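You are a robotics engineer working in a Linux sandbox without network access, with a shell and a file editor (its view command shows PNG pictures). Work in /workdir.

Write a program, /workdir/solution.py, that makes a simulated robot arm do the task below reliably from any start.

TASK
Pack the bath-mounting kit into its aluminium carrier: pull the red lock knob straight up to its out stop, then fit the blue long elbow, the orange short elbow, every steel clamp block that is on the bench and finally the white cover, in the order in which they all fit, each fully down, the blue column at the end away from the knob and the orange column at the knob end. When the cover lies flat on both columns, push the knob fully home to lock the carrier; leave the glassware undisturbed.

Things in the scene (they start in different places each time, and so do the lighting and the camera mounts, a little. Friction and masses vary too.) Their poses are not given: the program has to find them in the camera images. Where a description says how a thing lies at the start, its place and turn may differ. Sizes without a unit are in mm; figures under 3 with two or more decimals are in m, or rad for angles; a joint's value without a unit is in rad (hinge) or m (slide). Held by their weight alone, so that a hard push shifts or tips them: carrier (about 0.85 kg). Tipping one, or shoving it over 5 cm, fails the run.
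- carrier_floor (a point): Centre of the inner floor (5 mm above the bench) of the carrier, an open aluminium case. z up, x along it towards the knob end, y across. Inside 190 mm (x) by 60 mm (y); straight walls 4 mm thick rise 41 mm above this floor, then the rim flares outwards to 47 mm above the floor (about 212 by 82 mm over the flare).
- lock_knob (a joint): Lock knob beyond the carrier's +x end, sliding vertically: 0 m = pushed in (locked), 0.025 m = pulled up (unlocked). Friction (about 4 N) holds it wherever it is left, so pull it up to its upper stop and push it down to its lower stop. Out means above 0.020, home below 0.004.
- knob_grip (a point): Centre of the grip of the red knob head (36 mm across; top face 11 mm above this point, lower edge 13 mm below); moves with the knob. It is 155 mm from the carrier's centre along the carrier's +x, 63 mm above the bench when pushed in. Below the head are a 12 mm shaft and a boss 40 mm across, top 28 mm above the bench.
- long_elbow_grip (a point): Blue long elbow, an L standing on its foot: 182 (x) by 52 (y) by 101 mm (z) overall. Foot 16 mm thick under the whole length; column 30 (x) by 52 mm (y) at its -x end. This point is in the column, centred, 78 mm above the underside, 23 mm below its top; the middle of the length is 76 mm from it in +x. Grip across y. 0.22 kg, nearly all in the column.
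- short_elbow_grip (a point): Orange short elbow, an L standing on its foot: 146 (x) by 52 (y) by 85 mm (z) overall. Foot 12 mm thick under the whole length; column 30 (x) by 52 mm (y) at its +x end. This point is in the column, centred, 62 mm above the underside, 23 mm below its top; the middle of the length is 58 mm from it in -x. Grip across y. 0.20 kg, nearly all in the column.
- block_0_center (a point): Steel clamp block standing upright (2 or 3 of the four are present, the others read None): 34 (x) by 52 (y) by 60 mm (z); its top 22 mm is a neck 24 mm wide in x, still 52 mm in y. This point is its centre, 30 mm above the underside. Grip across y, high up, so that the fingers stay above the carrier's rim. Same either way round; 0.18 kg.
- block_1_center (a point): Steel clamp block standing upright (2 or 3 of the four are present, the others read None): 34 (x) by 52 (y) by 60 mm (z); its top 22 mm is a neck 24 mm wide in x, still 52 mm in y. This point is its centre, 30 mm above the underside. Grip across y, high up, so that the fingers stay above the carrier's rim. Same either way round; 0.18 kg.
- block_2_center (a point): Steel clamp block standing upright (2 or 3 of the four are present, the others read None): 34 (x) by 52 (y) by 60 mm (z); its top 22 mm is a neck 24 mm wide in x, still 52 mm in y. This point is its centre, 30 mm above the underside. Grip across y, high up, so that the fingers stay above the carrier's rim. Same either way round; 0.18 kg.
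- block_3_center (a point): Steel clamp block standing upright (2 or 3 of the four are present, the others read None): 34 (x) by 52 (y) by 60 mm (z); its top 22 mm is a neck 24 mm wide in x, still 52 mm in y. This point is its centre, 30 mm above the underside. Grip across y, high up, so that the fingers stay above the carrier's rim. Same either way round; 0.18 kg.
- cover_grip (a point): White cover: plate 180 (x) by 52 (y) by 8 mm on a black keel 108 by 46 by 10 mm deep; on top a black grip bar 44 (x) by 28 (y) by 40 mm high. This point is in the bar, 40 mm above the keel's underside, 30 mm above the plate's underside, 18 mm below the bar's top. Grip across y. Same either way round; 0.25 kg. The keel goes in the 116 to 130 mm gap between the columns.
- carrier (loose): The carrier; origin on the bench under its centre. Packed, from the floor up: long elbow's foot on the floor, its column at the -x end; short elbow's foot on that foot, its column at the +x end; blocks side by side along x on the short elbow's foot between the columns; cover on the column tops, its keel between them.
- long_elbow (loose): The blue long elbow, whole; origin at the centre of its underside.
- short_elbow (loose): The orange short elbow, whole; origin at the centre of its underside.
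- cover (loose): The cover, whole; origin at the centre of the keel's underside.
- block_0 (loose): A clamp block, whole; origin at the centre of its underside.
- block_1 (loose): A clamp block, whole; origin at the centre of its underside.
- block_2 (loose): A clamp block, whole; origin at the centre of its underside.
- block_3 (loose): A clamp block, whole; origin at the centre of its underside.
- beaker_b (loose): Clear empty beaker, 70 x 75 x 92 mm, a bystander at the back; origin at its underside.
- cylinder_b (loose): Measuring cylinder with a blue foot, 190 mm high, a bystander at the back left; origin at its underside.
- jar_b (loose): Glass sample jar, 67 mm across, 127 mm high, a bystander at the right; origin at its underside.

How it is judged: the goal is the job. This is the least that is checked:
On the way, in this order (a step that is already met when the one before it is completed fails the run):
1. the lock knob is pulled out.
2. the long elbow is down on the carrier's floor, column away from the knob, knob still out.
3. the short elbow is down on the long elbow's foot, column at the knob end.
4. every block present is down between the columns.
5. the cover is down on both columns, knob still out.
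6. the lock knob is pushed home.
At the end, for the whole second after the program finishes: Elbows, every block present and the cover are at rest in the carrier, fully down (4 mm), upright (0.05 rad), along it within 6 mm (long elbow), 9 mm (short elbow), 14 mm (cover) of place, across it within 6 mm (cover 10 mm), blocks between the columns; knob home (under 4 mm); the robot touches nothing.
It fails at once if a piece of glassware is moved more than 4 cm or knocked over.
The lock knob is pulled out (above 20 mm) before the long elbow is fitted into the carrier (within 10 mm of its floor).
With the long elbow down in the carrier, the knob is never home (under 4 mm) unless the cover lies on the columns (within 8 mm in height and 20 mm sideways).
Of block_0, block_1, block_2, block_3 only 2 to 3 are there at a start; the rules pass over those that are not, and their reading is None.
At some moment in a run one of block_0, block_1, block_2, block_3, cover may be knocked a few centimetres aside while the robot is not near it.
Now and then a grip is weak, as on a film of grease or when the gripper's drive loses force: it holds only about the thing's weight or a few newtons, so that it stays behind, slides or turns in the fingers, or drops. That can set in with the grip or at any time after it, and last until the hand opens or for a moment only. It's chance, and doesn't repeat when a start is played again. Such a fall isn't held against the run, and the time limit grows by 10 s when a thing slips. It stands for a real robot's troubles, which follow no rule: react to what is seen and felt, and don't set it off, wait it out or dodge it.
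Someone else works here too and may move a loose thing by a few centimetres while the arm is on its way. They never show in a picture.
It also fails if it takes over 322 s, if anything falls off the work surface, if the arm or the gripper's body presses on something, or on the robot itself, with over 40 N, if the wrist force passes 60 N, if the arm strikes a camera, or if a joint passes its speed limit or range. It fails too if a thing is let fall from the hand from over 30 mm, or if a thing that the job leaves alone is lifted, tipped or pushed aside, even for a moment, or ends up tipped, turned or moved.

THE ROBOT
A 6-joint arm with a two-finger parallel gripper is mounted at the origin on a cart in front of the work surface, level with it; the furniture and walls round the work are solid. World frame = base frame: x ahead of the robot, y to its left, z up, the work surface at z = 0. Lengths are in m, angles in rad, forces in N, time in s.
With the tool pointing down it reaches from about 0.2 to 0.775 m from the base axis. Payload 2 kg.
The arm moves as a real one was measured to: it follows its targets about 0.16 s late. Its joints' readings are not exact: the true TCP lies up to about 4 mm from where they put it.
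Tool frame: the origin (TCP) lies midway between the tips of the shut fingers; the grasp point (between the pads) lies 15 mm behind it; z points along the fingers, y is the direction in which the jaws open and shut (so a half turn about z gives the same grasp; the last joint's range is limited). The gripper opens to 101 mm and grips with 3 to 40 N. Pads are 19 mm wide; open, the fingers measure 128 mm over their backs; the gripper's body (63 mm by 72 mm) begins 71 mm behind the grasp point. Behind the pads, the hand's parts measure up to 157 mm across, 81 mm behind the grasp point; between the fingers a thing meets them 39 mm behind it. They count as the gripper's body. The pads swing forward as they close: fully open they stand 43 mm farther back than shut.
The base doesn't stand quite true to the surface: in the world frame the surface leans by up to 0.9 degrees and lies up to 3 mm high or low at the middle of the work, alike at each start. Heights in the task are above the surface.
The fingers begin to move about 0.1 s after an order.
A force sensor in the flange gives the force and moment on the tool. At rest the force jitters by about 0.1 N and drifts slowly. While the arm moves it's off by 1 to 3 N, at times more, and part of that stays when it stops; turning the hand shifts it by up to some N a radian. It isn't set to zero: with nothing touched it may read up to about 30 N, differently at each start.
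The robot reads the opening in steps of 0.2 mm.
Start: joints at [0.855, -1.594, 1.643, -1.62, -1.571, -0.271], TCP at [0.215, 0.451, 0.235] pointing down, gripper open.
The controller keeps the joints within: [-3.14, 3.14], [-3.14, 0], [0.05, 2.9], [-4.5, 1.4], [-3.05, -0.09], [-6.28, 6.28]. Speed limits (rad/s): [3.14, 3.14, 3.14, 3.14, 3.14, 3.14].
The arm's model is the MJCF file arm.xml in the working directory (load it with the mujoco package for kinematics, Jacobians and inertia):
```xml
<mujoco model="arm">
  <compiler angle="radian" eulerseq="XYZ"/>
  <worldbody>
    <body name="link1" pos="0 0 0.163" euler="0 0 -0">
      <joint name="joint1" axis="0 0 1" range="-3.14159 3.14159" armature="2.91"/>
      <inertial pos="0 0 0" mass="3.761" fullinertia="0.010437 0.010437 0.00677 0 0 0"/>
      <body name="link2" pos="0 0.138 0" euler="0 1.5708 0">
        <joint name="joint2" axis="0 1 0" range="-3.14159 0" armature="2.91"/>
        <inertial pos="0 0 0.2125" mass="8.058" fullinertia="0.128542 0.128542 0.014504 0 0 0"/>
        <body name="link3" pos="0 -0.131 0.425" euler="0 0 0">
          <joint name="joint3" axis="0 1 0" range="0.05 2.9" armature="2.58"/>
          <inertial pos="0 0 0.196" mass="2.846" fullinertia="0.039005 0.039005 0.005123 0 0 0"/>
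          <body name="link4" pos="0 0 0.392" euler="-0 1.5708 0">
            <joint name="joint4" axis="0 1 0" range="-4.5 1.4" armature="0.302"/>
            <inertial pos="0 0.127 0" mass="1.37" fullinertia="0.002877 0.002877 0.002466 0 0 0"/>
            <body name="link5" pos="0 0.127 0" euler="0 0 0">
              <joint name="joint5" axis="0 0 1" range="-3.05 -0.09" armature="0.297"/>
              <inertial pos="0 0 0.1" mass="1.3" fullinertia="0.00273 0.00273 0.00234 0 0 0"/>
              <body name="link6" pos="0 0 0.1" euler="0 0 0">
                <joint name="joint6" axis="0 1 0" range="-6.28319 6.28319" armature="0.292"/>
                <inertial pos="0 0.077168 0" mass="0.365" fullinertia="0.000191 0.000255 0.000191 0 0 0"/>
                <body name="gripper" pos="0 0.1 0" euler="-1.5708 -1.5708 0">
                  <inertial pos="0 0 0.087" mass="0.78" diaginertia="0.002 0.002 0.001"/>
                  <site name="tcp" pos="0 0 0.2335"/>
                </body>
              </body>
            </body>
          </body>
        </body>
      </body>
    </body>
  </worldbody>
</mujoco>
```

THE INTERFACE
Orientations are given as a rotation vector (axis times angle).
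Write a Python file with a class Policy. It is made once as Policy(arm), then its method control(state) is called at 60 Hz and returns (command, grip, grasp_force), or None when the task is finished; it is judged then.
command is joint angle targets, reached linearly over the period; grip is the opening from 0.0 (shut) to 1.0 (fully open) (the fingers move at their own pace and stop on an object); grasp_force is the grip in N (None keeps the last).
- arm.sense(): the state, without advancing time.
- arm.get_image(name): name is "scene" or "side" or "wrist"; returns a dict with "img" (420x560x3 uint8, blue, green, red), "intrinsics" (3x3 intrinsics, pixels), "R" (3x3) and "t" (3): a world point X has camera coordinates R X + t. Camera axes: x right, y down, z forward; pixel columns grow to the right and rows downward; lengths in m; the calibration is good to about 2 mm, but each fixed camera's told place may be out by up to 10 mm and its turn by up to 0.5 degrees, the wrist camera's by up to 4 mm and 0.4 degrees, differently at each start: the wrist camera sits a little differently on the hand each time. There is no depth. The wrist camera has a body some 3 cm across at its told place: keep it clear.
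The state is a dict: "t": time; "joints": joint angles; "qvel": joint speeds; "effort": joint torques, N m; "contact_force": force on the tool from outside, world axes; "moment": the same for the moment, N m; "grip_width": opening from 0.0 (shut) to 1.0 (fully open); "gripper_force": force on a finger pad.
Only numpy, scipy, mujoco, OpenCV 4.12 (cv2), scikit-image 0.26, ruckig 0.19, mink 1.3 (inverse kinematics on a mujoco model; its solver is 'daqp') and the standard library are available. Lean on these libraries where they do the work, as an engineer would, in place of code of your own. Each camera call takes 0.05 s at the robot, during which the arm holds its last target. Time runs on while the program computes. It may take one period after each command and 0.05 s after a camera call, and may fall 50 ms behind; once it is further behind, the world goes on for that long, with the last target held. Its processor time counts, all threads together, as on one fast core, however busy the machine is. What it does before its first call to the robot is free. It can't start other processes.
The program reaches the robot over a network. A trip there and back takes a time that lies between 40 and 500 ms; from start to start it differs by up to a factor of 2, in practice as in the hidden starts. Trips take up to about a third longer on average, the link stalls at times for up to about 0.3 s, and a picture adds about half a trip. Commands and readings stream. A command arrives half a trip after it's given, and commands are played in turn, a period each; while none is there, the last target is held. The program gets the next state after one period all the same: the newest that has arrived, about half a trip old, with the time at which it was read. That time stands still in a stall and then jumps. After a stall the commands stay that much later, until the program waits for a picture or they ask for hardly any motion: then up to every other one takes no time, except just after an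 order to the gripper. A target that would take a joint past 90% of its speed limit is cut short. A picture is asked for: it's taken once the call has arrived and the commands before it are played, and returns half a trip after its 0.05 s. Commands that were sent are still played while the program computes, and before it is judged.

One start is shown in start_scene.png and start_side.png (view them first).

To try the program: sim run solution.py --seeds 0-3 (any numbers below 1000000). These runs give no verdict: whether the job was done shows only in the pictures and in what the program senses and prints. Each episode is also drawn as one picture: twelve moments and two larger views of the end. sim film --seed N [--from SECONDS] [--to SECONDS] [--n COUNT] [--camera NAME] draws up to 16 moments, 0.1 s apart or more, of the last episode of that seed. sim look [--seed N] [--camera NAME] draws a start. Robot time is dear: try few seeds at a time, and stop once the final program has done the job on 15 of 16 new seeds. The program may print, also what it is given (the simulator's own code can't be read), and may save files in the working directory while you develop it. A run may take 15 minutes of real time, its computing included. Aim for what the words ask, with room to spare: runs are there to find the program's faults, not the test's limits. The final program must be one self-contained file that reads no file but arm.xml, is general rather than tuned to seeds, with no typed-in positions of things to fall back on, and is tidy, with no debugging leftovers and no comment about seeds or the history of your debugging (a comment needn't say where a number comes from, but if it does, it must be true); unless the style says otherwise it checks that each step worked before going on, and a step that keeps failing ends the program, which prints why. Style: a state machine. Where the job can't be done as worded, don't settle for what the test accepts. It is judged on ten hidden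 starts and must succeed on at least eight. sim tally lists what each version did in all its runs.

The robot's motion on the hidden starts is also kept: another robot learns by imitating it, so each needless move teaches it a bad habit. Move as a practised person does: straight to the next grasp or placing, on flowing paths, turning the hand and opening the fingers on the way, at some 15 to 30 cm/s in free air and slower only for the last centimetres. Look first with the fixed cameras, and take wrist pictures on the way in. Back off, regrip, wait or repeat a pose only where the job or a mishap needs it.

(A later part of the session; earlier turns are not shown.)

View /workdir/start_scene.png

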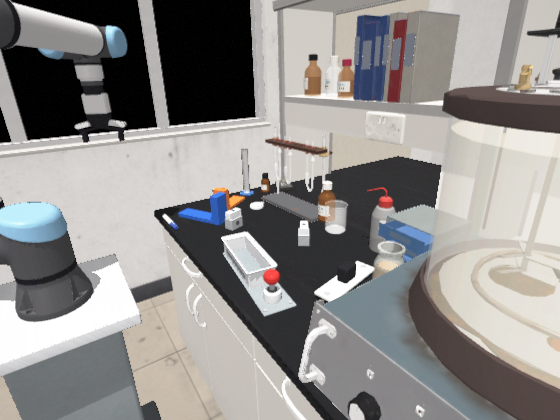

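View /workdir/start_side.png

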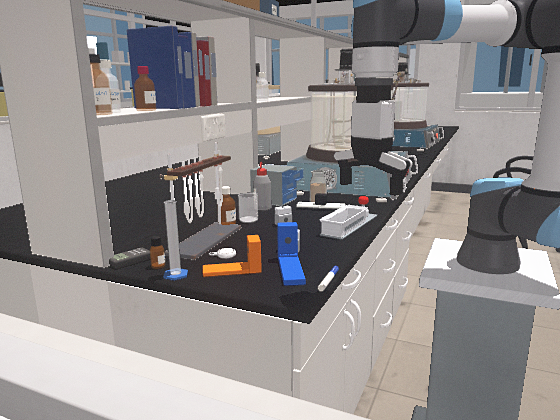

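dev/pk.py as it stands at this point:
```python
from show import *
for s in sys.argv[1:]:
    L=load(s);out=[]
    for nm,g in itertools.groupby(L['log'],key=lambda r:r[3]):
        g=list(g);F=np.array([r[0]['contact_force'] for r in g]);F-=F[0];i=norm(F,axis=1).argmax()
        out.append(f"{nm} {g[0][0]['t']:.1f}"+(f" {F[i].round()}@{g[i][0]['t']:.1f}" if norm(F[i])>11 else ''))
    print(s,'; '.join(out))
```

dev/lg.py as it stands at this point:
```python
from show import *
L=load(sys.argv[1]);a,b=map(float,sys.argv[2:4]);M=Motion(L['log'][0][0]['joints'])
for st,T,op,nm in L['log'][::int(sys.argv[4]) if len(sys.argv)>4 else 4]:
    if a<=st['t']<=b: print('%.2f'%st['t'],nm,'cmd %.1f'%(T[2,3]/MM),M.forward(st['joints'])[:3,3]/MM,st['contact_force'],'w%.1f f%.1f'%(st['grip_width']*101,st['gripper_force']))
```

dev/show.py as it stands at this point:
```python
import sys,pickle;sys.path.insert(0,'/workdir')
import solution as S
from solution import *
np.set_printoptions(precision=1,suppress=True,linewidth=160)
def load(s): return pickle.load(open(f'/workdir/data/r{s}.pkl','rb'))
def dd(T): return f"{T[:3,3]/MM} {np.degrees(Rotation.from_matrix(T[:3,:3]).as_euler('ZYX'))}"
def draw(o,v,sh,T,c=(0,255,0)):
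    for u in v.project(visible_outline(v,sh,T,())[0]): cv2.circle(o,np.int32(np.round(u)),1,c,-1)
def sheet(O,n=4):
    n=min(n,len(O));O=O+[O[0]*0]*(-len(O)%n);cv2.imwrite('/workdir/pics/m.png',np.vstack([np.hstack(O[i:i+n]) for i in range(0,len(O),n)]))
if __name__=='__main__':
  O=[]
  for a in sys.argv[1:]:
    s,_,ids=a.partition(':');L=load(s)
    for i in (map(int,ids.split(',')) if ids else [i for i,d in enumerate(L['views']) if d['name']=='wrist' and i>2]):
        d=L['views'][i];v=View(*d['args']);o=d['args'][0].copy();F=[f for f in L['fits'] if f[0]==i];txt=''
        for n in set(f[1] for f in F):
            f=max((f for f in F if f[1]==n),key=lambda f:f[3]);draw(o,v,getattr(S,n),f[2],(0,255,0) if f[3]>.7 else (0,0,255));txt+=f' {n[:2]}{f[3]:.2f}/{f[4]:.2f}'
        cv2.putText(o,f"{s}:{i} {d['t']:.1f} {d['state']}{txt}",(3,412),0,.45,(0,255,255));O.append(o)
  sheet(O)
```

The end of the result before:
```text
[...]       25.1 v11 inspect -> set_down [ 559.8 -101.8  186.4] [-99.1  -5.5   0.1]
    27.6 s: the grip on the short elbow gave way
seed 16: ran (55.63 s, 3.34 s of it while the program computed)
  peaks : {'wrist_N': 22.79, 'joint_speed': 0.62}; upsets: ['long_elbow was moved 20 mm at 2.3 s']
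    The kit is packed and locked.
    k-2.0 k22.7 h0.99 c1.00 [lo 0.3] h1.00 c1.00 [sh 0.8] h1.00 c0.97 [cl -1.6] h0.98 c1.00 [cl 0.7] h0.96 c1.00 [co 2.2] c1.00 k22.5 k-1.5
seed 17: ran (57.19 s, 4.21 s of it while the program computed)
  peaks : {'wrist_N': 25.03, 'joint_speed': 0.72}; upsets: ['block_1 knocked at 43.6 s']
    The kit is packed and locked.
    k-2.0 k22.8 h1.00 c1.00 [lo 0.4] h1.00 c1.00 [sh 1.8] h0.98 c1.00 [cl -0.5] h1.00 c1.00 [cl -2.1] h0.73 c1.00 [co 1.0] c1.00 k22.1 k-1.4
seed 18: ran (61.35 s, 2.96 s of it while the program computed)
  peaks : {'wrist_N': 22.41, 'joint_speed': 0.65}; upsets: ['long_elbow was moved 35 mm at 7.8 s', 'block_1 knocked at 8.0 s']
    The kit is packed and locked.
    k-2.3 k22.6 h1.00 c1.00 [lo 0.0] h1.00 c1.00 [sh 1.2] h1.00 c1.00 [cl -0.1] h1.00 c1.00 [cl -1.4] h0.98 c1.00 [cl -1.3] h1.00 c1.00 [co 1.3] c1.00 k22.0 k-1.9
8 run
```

```bash
cd /workdir; python dev/pk.py 15 14;python dev/lg.py 15 22.2 23.6 5; python dev/lg.py 14 10 14 12; python dev/show.py 15:3,7,9,10,11 13:20,21,24; python - <<'E'
import sys;sys.path.insert(0,'dev')
from show import *
L=load(15);print(L['q'])
for i,d in enumerate(L['views']):
    if i>3: print(i,d['state'],dd(d['carrier']),[(n[:2],dd(inv(d['carrier'])@P)) for n,P,pk,c in d['parts'] if pk])
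for f in L['fits']:
    if f[0]==11 and f[1] in('LONG','CARRIER'): print(f[1],dd(inv(d['carrier'])@f[2]),f[3],f[4])
for f in load(13)['fits']:
    if f[0] in(20,24): print(f[0],f[1],dd(f[2]),f[3],f[4])
E
sim film --seed 15 --from 25.5 --to 27.8 --n 6
```

View /workdir/pics/m.png

View /workdir/pics/part_2_15.png

```text
15 survey 0.0; reach_knob 0.6; pull_knob 3.3; choose 7.2; reach_part 7.4; pick 10.2; carry 11.7; align 14.3; insert 14.5; release 16.7; choose 17.1; reach_part 17.1; pick 18.9; carry 20.3 [  4.   0. -21.]@20.8; align 22.2; insert 22.4; inspect 23.5 [ -2.  -7. -13.]@24.1
14 survey 0.0; reach_knob 0.6; pull_knob 3.3; choose 6.8; reach_part 7.0; pick 9.9; carry 11.3; align 13.8; insert 14.0 [-6.  1. 21.]@16.1; release 16.1 [  6.  -3. -23.]@16.5; choose 16.5; reach_part 16.5; pick 18.4 [-3.  5. 17.]@19.9; carry 19.9; align 21.8; insert 22.0; release 23.7; choose 24.0; reach_part 24.0; pick 25.9; carry 27.3 [  5.  -2. -20.]@27.9; align 28.8; insert 28.9; release 31.3; choose 31.5; reach_part 31.6; pick 33.0; carry 34.5; align 36.5; insert 36.7; release 38.9; choose 39.2; reach_part 39.7; pick 41.3; carry 42.7; align 44.4; insert 44.5; release 46.8; choose 47.1; reach_part 47.1; pick 49.8; carry 51.5; align 53.9; insert 54.1 [-3.  3. 14.]@55.0; release 55.0 [-3.  2. 12.]@55.1; return_to_knob 55.2; push_knob 57.5 [-7.  5. 23.]@59.9
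22.20 carry cmd 168.3 [ 453.2 -161.8  181.2] [-2.4 -2.  -0.9] w51.7 f21.7
22.44 insert cmd 168.2 [ 443.5 -182.3  169.2] [-1.5 -1.2 -1. ] w51.7 f21.6
22.53 insert cmd 166.7 [ 442.9 -183.4  168.3] [-1.6 -0.4 -0.4] w51.7 f18.7
22.61 insert cmd 160.4 [ 442.8 -183.7  168.1] [-1.5 -0.5 -0.9] w51.7 f18.8
22.70 insert cmd 149.4 [ 442.3 -184.1  167. ] [-1.8 -1.  -0.3] w51.7 f18.7
22.77 insert cmd 137.0 [ 441.8 -184.5  163.6] [-2.  -1.6 -1.1] w51.7 f18.3
22.87 insert cmd 124.5 [ 441.5 -184.7  155. ] [-1.8 -0.5 -0.3] w51.7 f18.4
22.94 insert cmd 113.6 [ 441.4 -184.7  145.5] [-1.2 -0.  -0.1] w51.7 f18.4
23.02 insert cmd 106.3 [ 441.3 -184.7  133.7] [-2.2  0.3 -0.6] w51.7 f18.4
23.12 insert cmd 101.1 [ 441.2 -184.6  121.3] [-2.4 -0.8 -0.9] w51.7 f18.4
23.19 insert cmd 96.9 [ 441.1 -184.6  113.2] [-1.2 -0.2 -1.6] w51.7 f18.4
23.27 insert cmd 92.7 [ 441.1 -184.5  106.3] [-1.9 -0.8 -1.2] w51.7 f18.4
23.36 insert cmd 88.5 [ 441.1 -184.5  101. ] [-2.  -0.4 -1.7] w51.7 f18.4
23.45 insert cmd 84.4 [ 441.2 -184.6   96. ] [-2.  -0.7  1.3] w51.9 f18.6
10.28 pick cmd 141.1 [544.2 350.6 145.7] [ 3.4  3.3 -1.2] w69.9 f0.0
10.48 pick cmd 109.1 [545.6 350.1 140.8] [ 3.4  3.7 -0.6] w69.9 f0.0
10.68 pick cmd 71.4 [546.2 349.9 112.6] [ 3.1  3.9 -1.1] w69.9 f0.0
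10.88 pick cmd 58.9 [546.  349.7  76.6] [ 3.7  4.4 -1.8] w69.9 f0.0
11.45 carry cmd 60.4 [546.  349.8  59.1] [2.3 3.3 1.7] w51.7 f23.1
11.64 carry cmd 87.2 [545.7 349.6  60.4] [ 3.5  4.  -4.4] w51.7 f22.6
11.84 carry cmd 141.0 [545.6 349.6  81.3] [ 3.6  4.  -5.4] w51.7 f23.5
12.05 carry cmd 189.6 [546.3 349.9 132.1] [ 3.3  4.1 -3.5] w51.7 f23.5
12.25 carry cmd 204.7 [545.7 345.4 180.9] [ 3.2  5.5 -2.7] w51.7 f23.5
12.44 carry cmd 204.9 [540.8 316.7 201.6] [ 3.6  4.8 -3.1] w51.7 f23.5
12.65 carry cmd 204.9 [532.2 263.5 204.7] [ 3.3  3.3 -2.8] w51.7 f23.5
12.84 carry cmd 204.9 [523.6 211.2 204.9] [ 4.1  4.3 -3.5] w51.7 f23.5
13.04 carry cmd 204.9 [514.5 156.4 204.9] [ 3.1  5.  -4.2] w51.7 f23.5
13.24 carry cmd 204.9 [505.5 101.6 204.8] [ 3.7  4.7 -3.4] w51.7 f23.5
13.44 carry cmd 201.4 [496.5  46.8 204.8] [ 4.1  2.7 -2.8] w51.7 f23.5
13.65 carry cmd 185.6 [487.4  -8.7 201.6] [ 3.3  4.  -2.1] w51.7 f23.5
['k-5.1', 'k19.7', 'h0.89', 'c0.86', '[lo -0.6]', 'h1.00', 'c0.79', '[sh 28.3]', 'h1.00', '[sh 21.8]', 'h1.00']
4 pull_knob [ 454.2 -109.5    4.9] [-99.2  -0.5   0.2] []
5 pull_knob [ 454.2 -109.5    4.9] [-99.2  -0.5   0.2] []
6 reach_part [ 454.2 -109.5    4.9] [-99.2  -0.5   0.2] []
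7 align [ 454.2 -109.5    4.9] [-99.2  -0.5   0.2] []
8 reach_part [ 454.7 -108.9    4.9] [-98.8  -0.5   0.2] [('lo', '[-0.5 -0.   4.4] [ 0.  0. -0.]')]
9 align [ 454.7 -108.9    4.9] [-98.8  -0.5   0.2] [('lo', '[-0.5 -0.   4.4] [ 0.  0. -0.]')]
10 insert [ 453.5 -108.8    4.9] [-99.   -0.5   0.2] [('lo', '[-0.5  1.2  4.4] [ 0.3 -0.  -0. ]')]
11 inspect [ 453.5 -108.8    4.9] [-99.   -0.5   0.2] [('lo', '[-0.5  1.2  4.4] [ 0.3 -0.  -0. ]')]
CARRIER [-68.5  84.3  -5.8] [-11.3   0.4  -0.3] 0.34842591918776755 0.10982658959537572
CARRIER [-65.6  95.9  -4.8] [-16.2   0.4  -0.3] 0.2055333774175241 0.16184971098265896
CARRIER [-67.2  89.8  -5.5] [-13.7   0.4  -0.3] 0.25907104936386366 0.12716763005780346
CARRIER [0.7 1.5 0.4] [-0.2 -0.   0.1] 1.0 0.3626373626373626
CARRIER [0.8 1.6 0.5] [-0.2 -0.1  0.1] 1.0 0.3626373626373626
CARRIER [0.5 1.5 0.6] [-0.4  0.4 -0.1] 1.0 0.36464088397790057
CARRIER [-8.3 -0.1 -2.8] [-0.3  0.5 -0.1] 0.5668276417458747 0.2896174863387978
CARRIER [ 8.5 -0.2 -2.8] [-0.5  0.5 -0.2] 0.6961649423755457 0.2983425414364641
LONG [3.3 2.9 7.7] [-1.1  0.1  0. ] 1.0 0.6068965517241379
20 COVER [ 508.4 -407.1    4.3] [ 2.9 -0.1 -0. ] 0.8024017733344952 1.0
20 COVER [ 621.2 -403.     0.7] [ 2.6  0.  -0. ] 0.23246510539252316 1.0
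20 COVER [ 477.5 -459.2   -0.3] [123.2  -0.   -0. ] 0.04643125655037341 1.0
24 COVER [ 508.1 -406.8    5.1] [ 2.9 -0.1 -0. ] 0.9540963817470773 1.0
24 COVER [ 621.1 -403.     1. ] [ 2.5  0.  -0. ] 0.21668457618291026 1.0
24 COVER [ 601.8 -363.    -0.3] [52.6 -0.   0. ] 0.1270846485620676 1.0
24 COVER [ 479.9 -457.7   -0.4] [118.1  -0.   -0. ] 0.08860262247218784 1.0
picture: /workdir/pics/part_2_15.png
```

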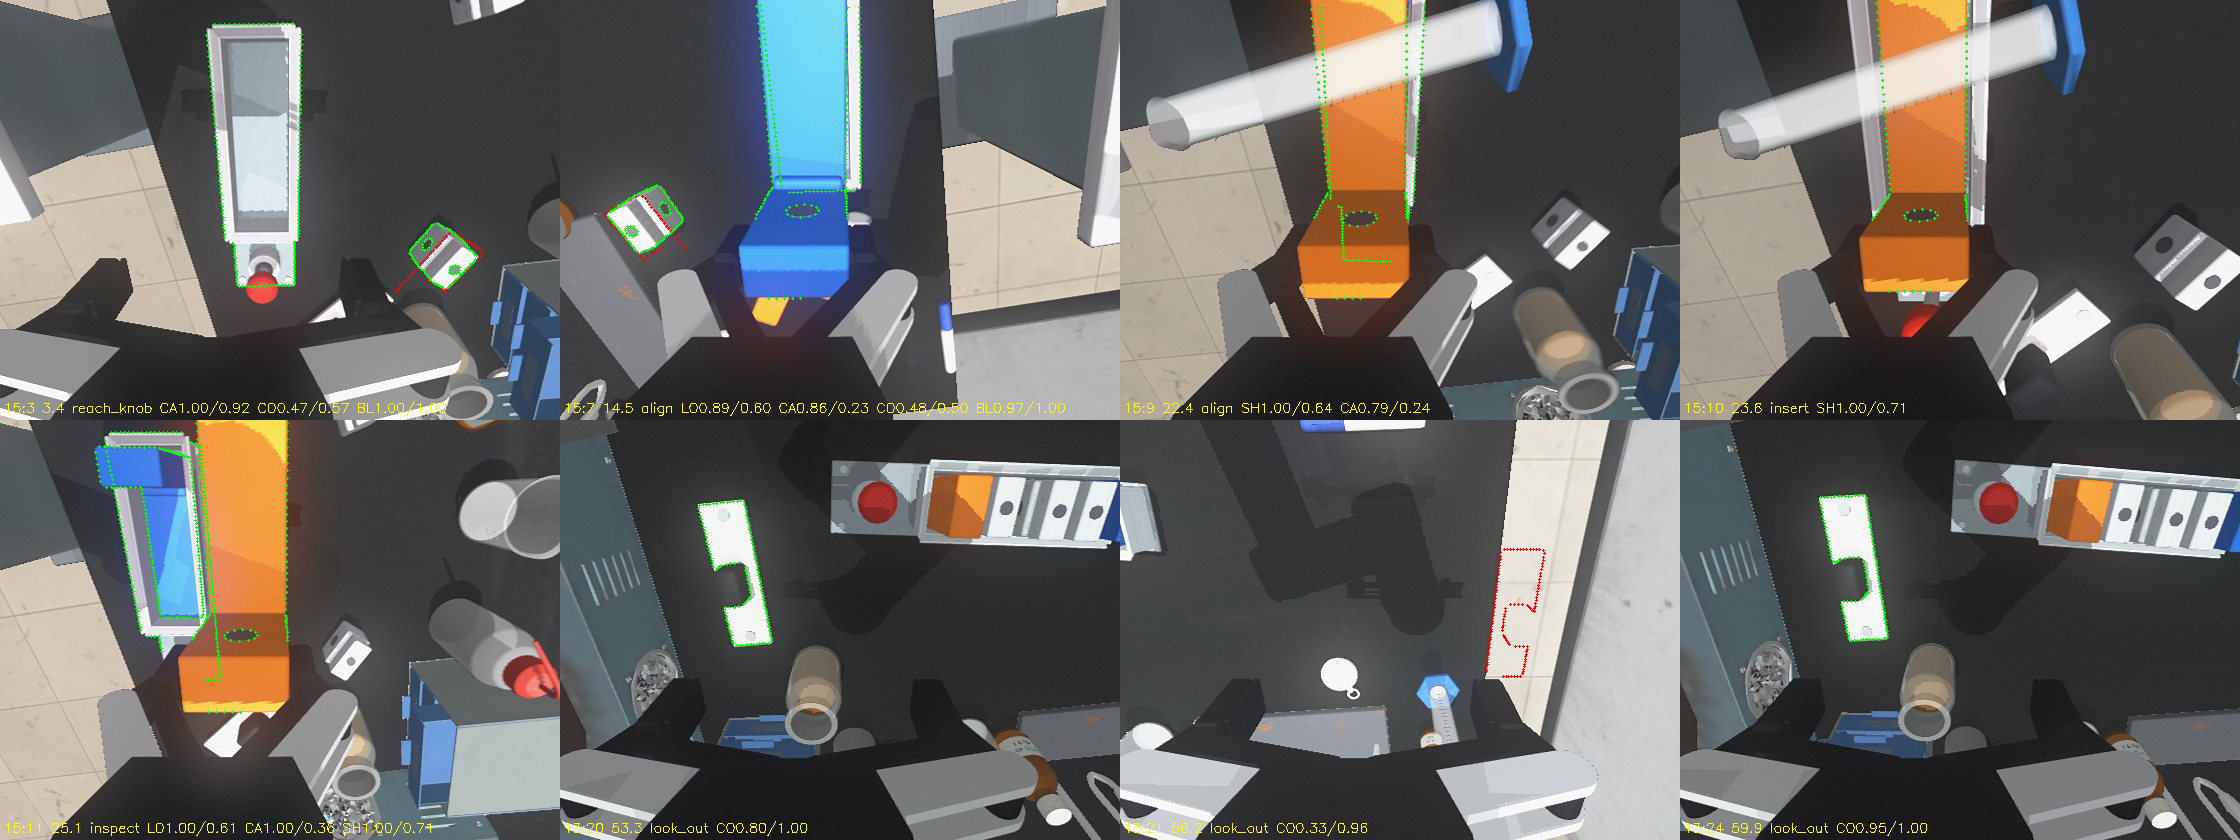

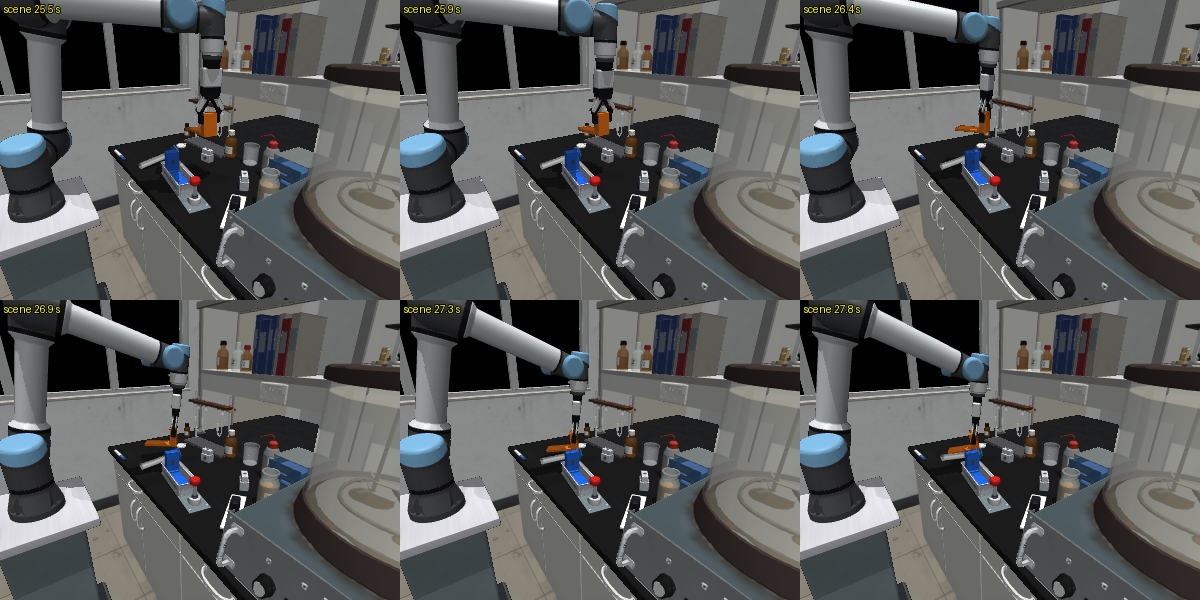

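```bash
cd /workdir; sim film --seed 15 --from 9.2 --to 13.6 --n 12 --camera side; python dev/show.py 15:0,1,2,6
```

View /workdir/pics/part_3_15.png

View /workdir/pics/m.png

```text
picture: /workdir/pics/part_3_15.png
```

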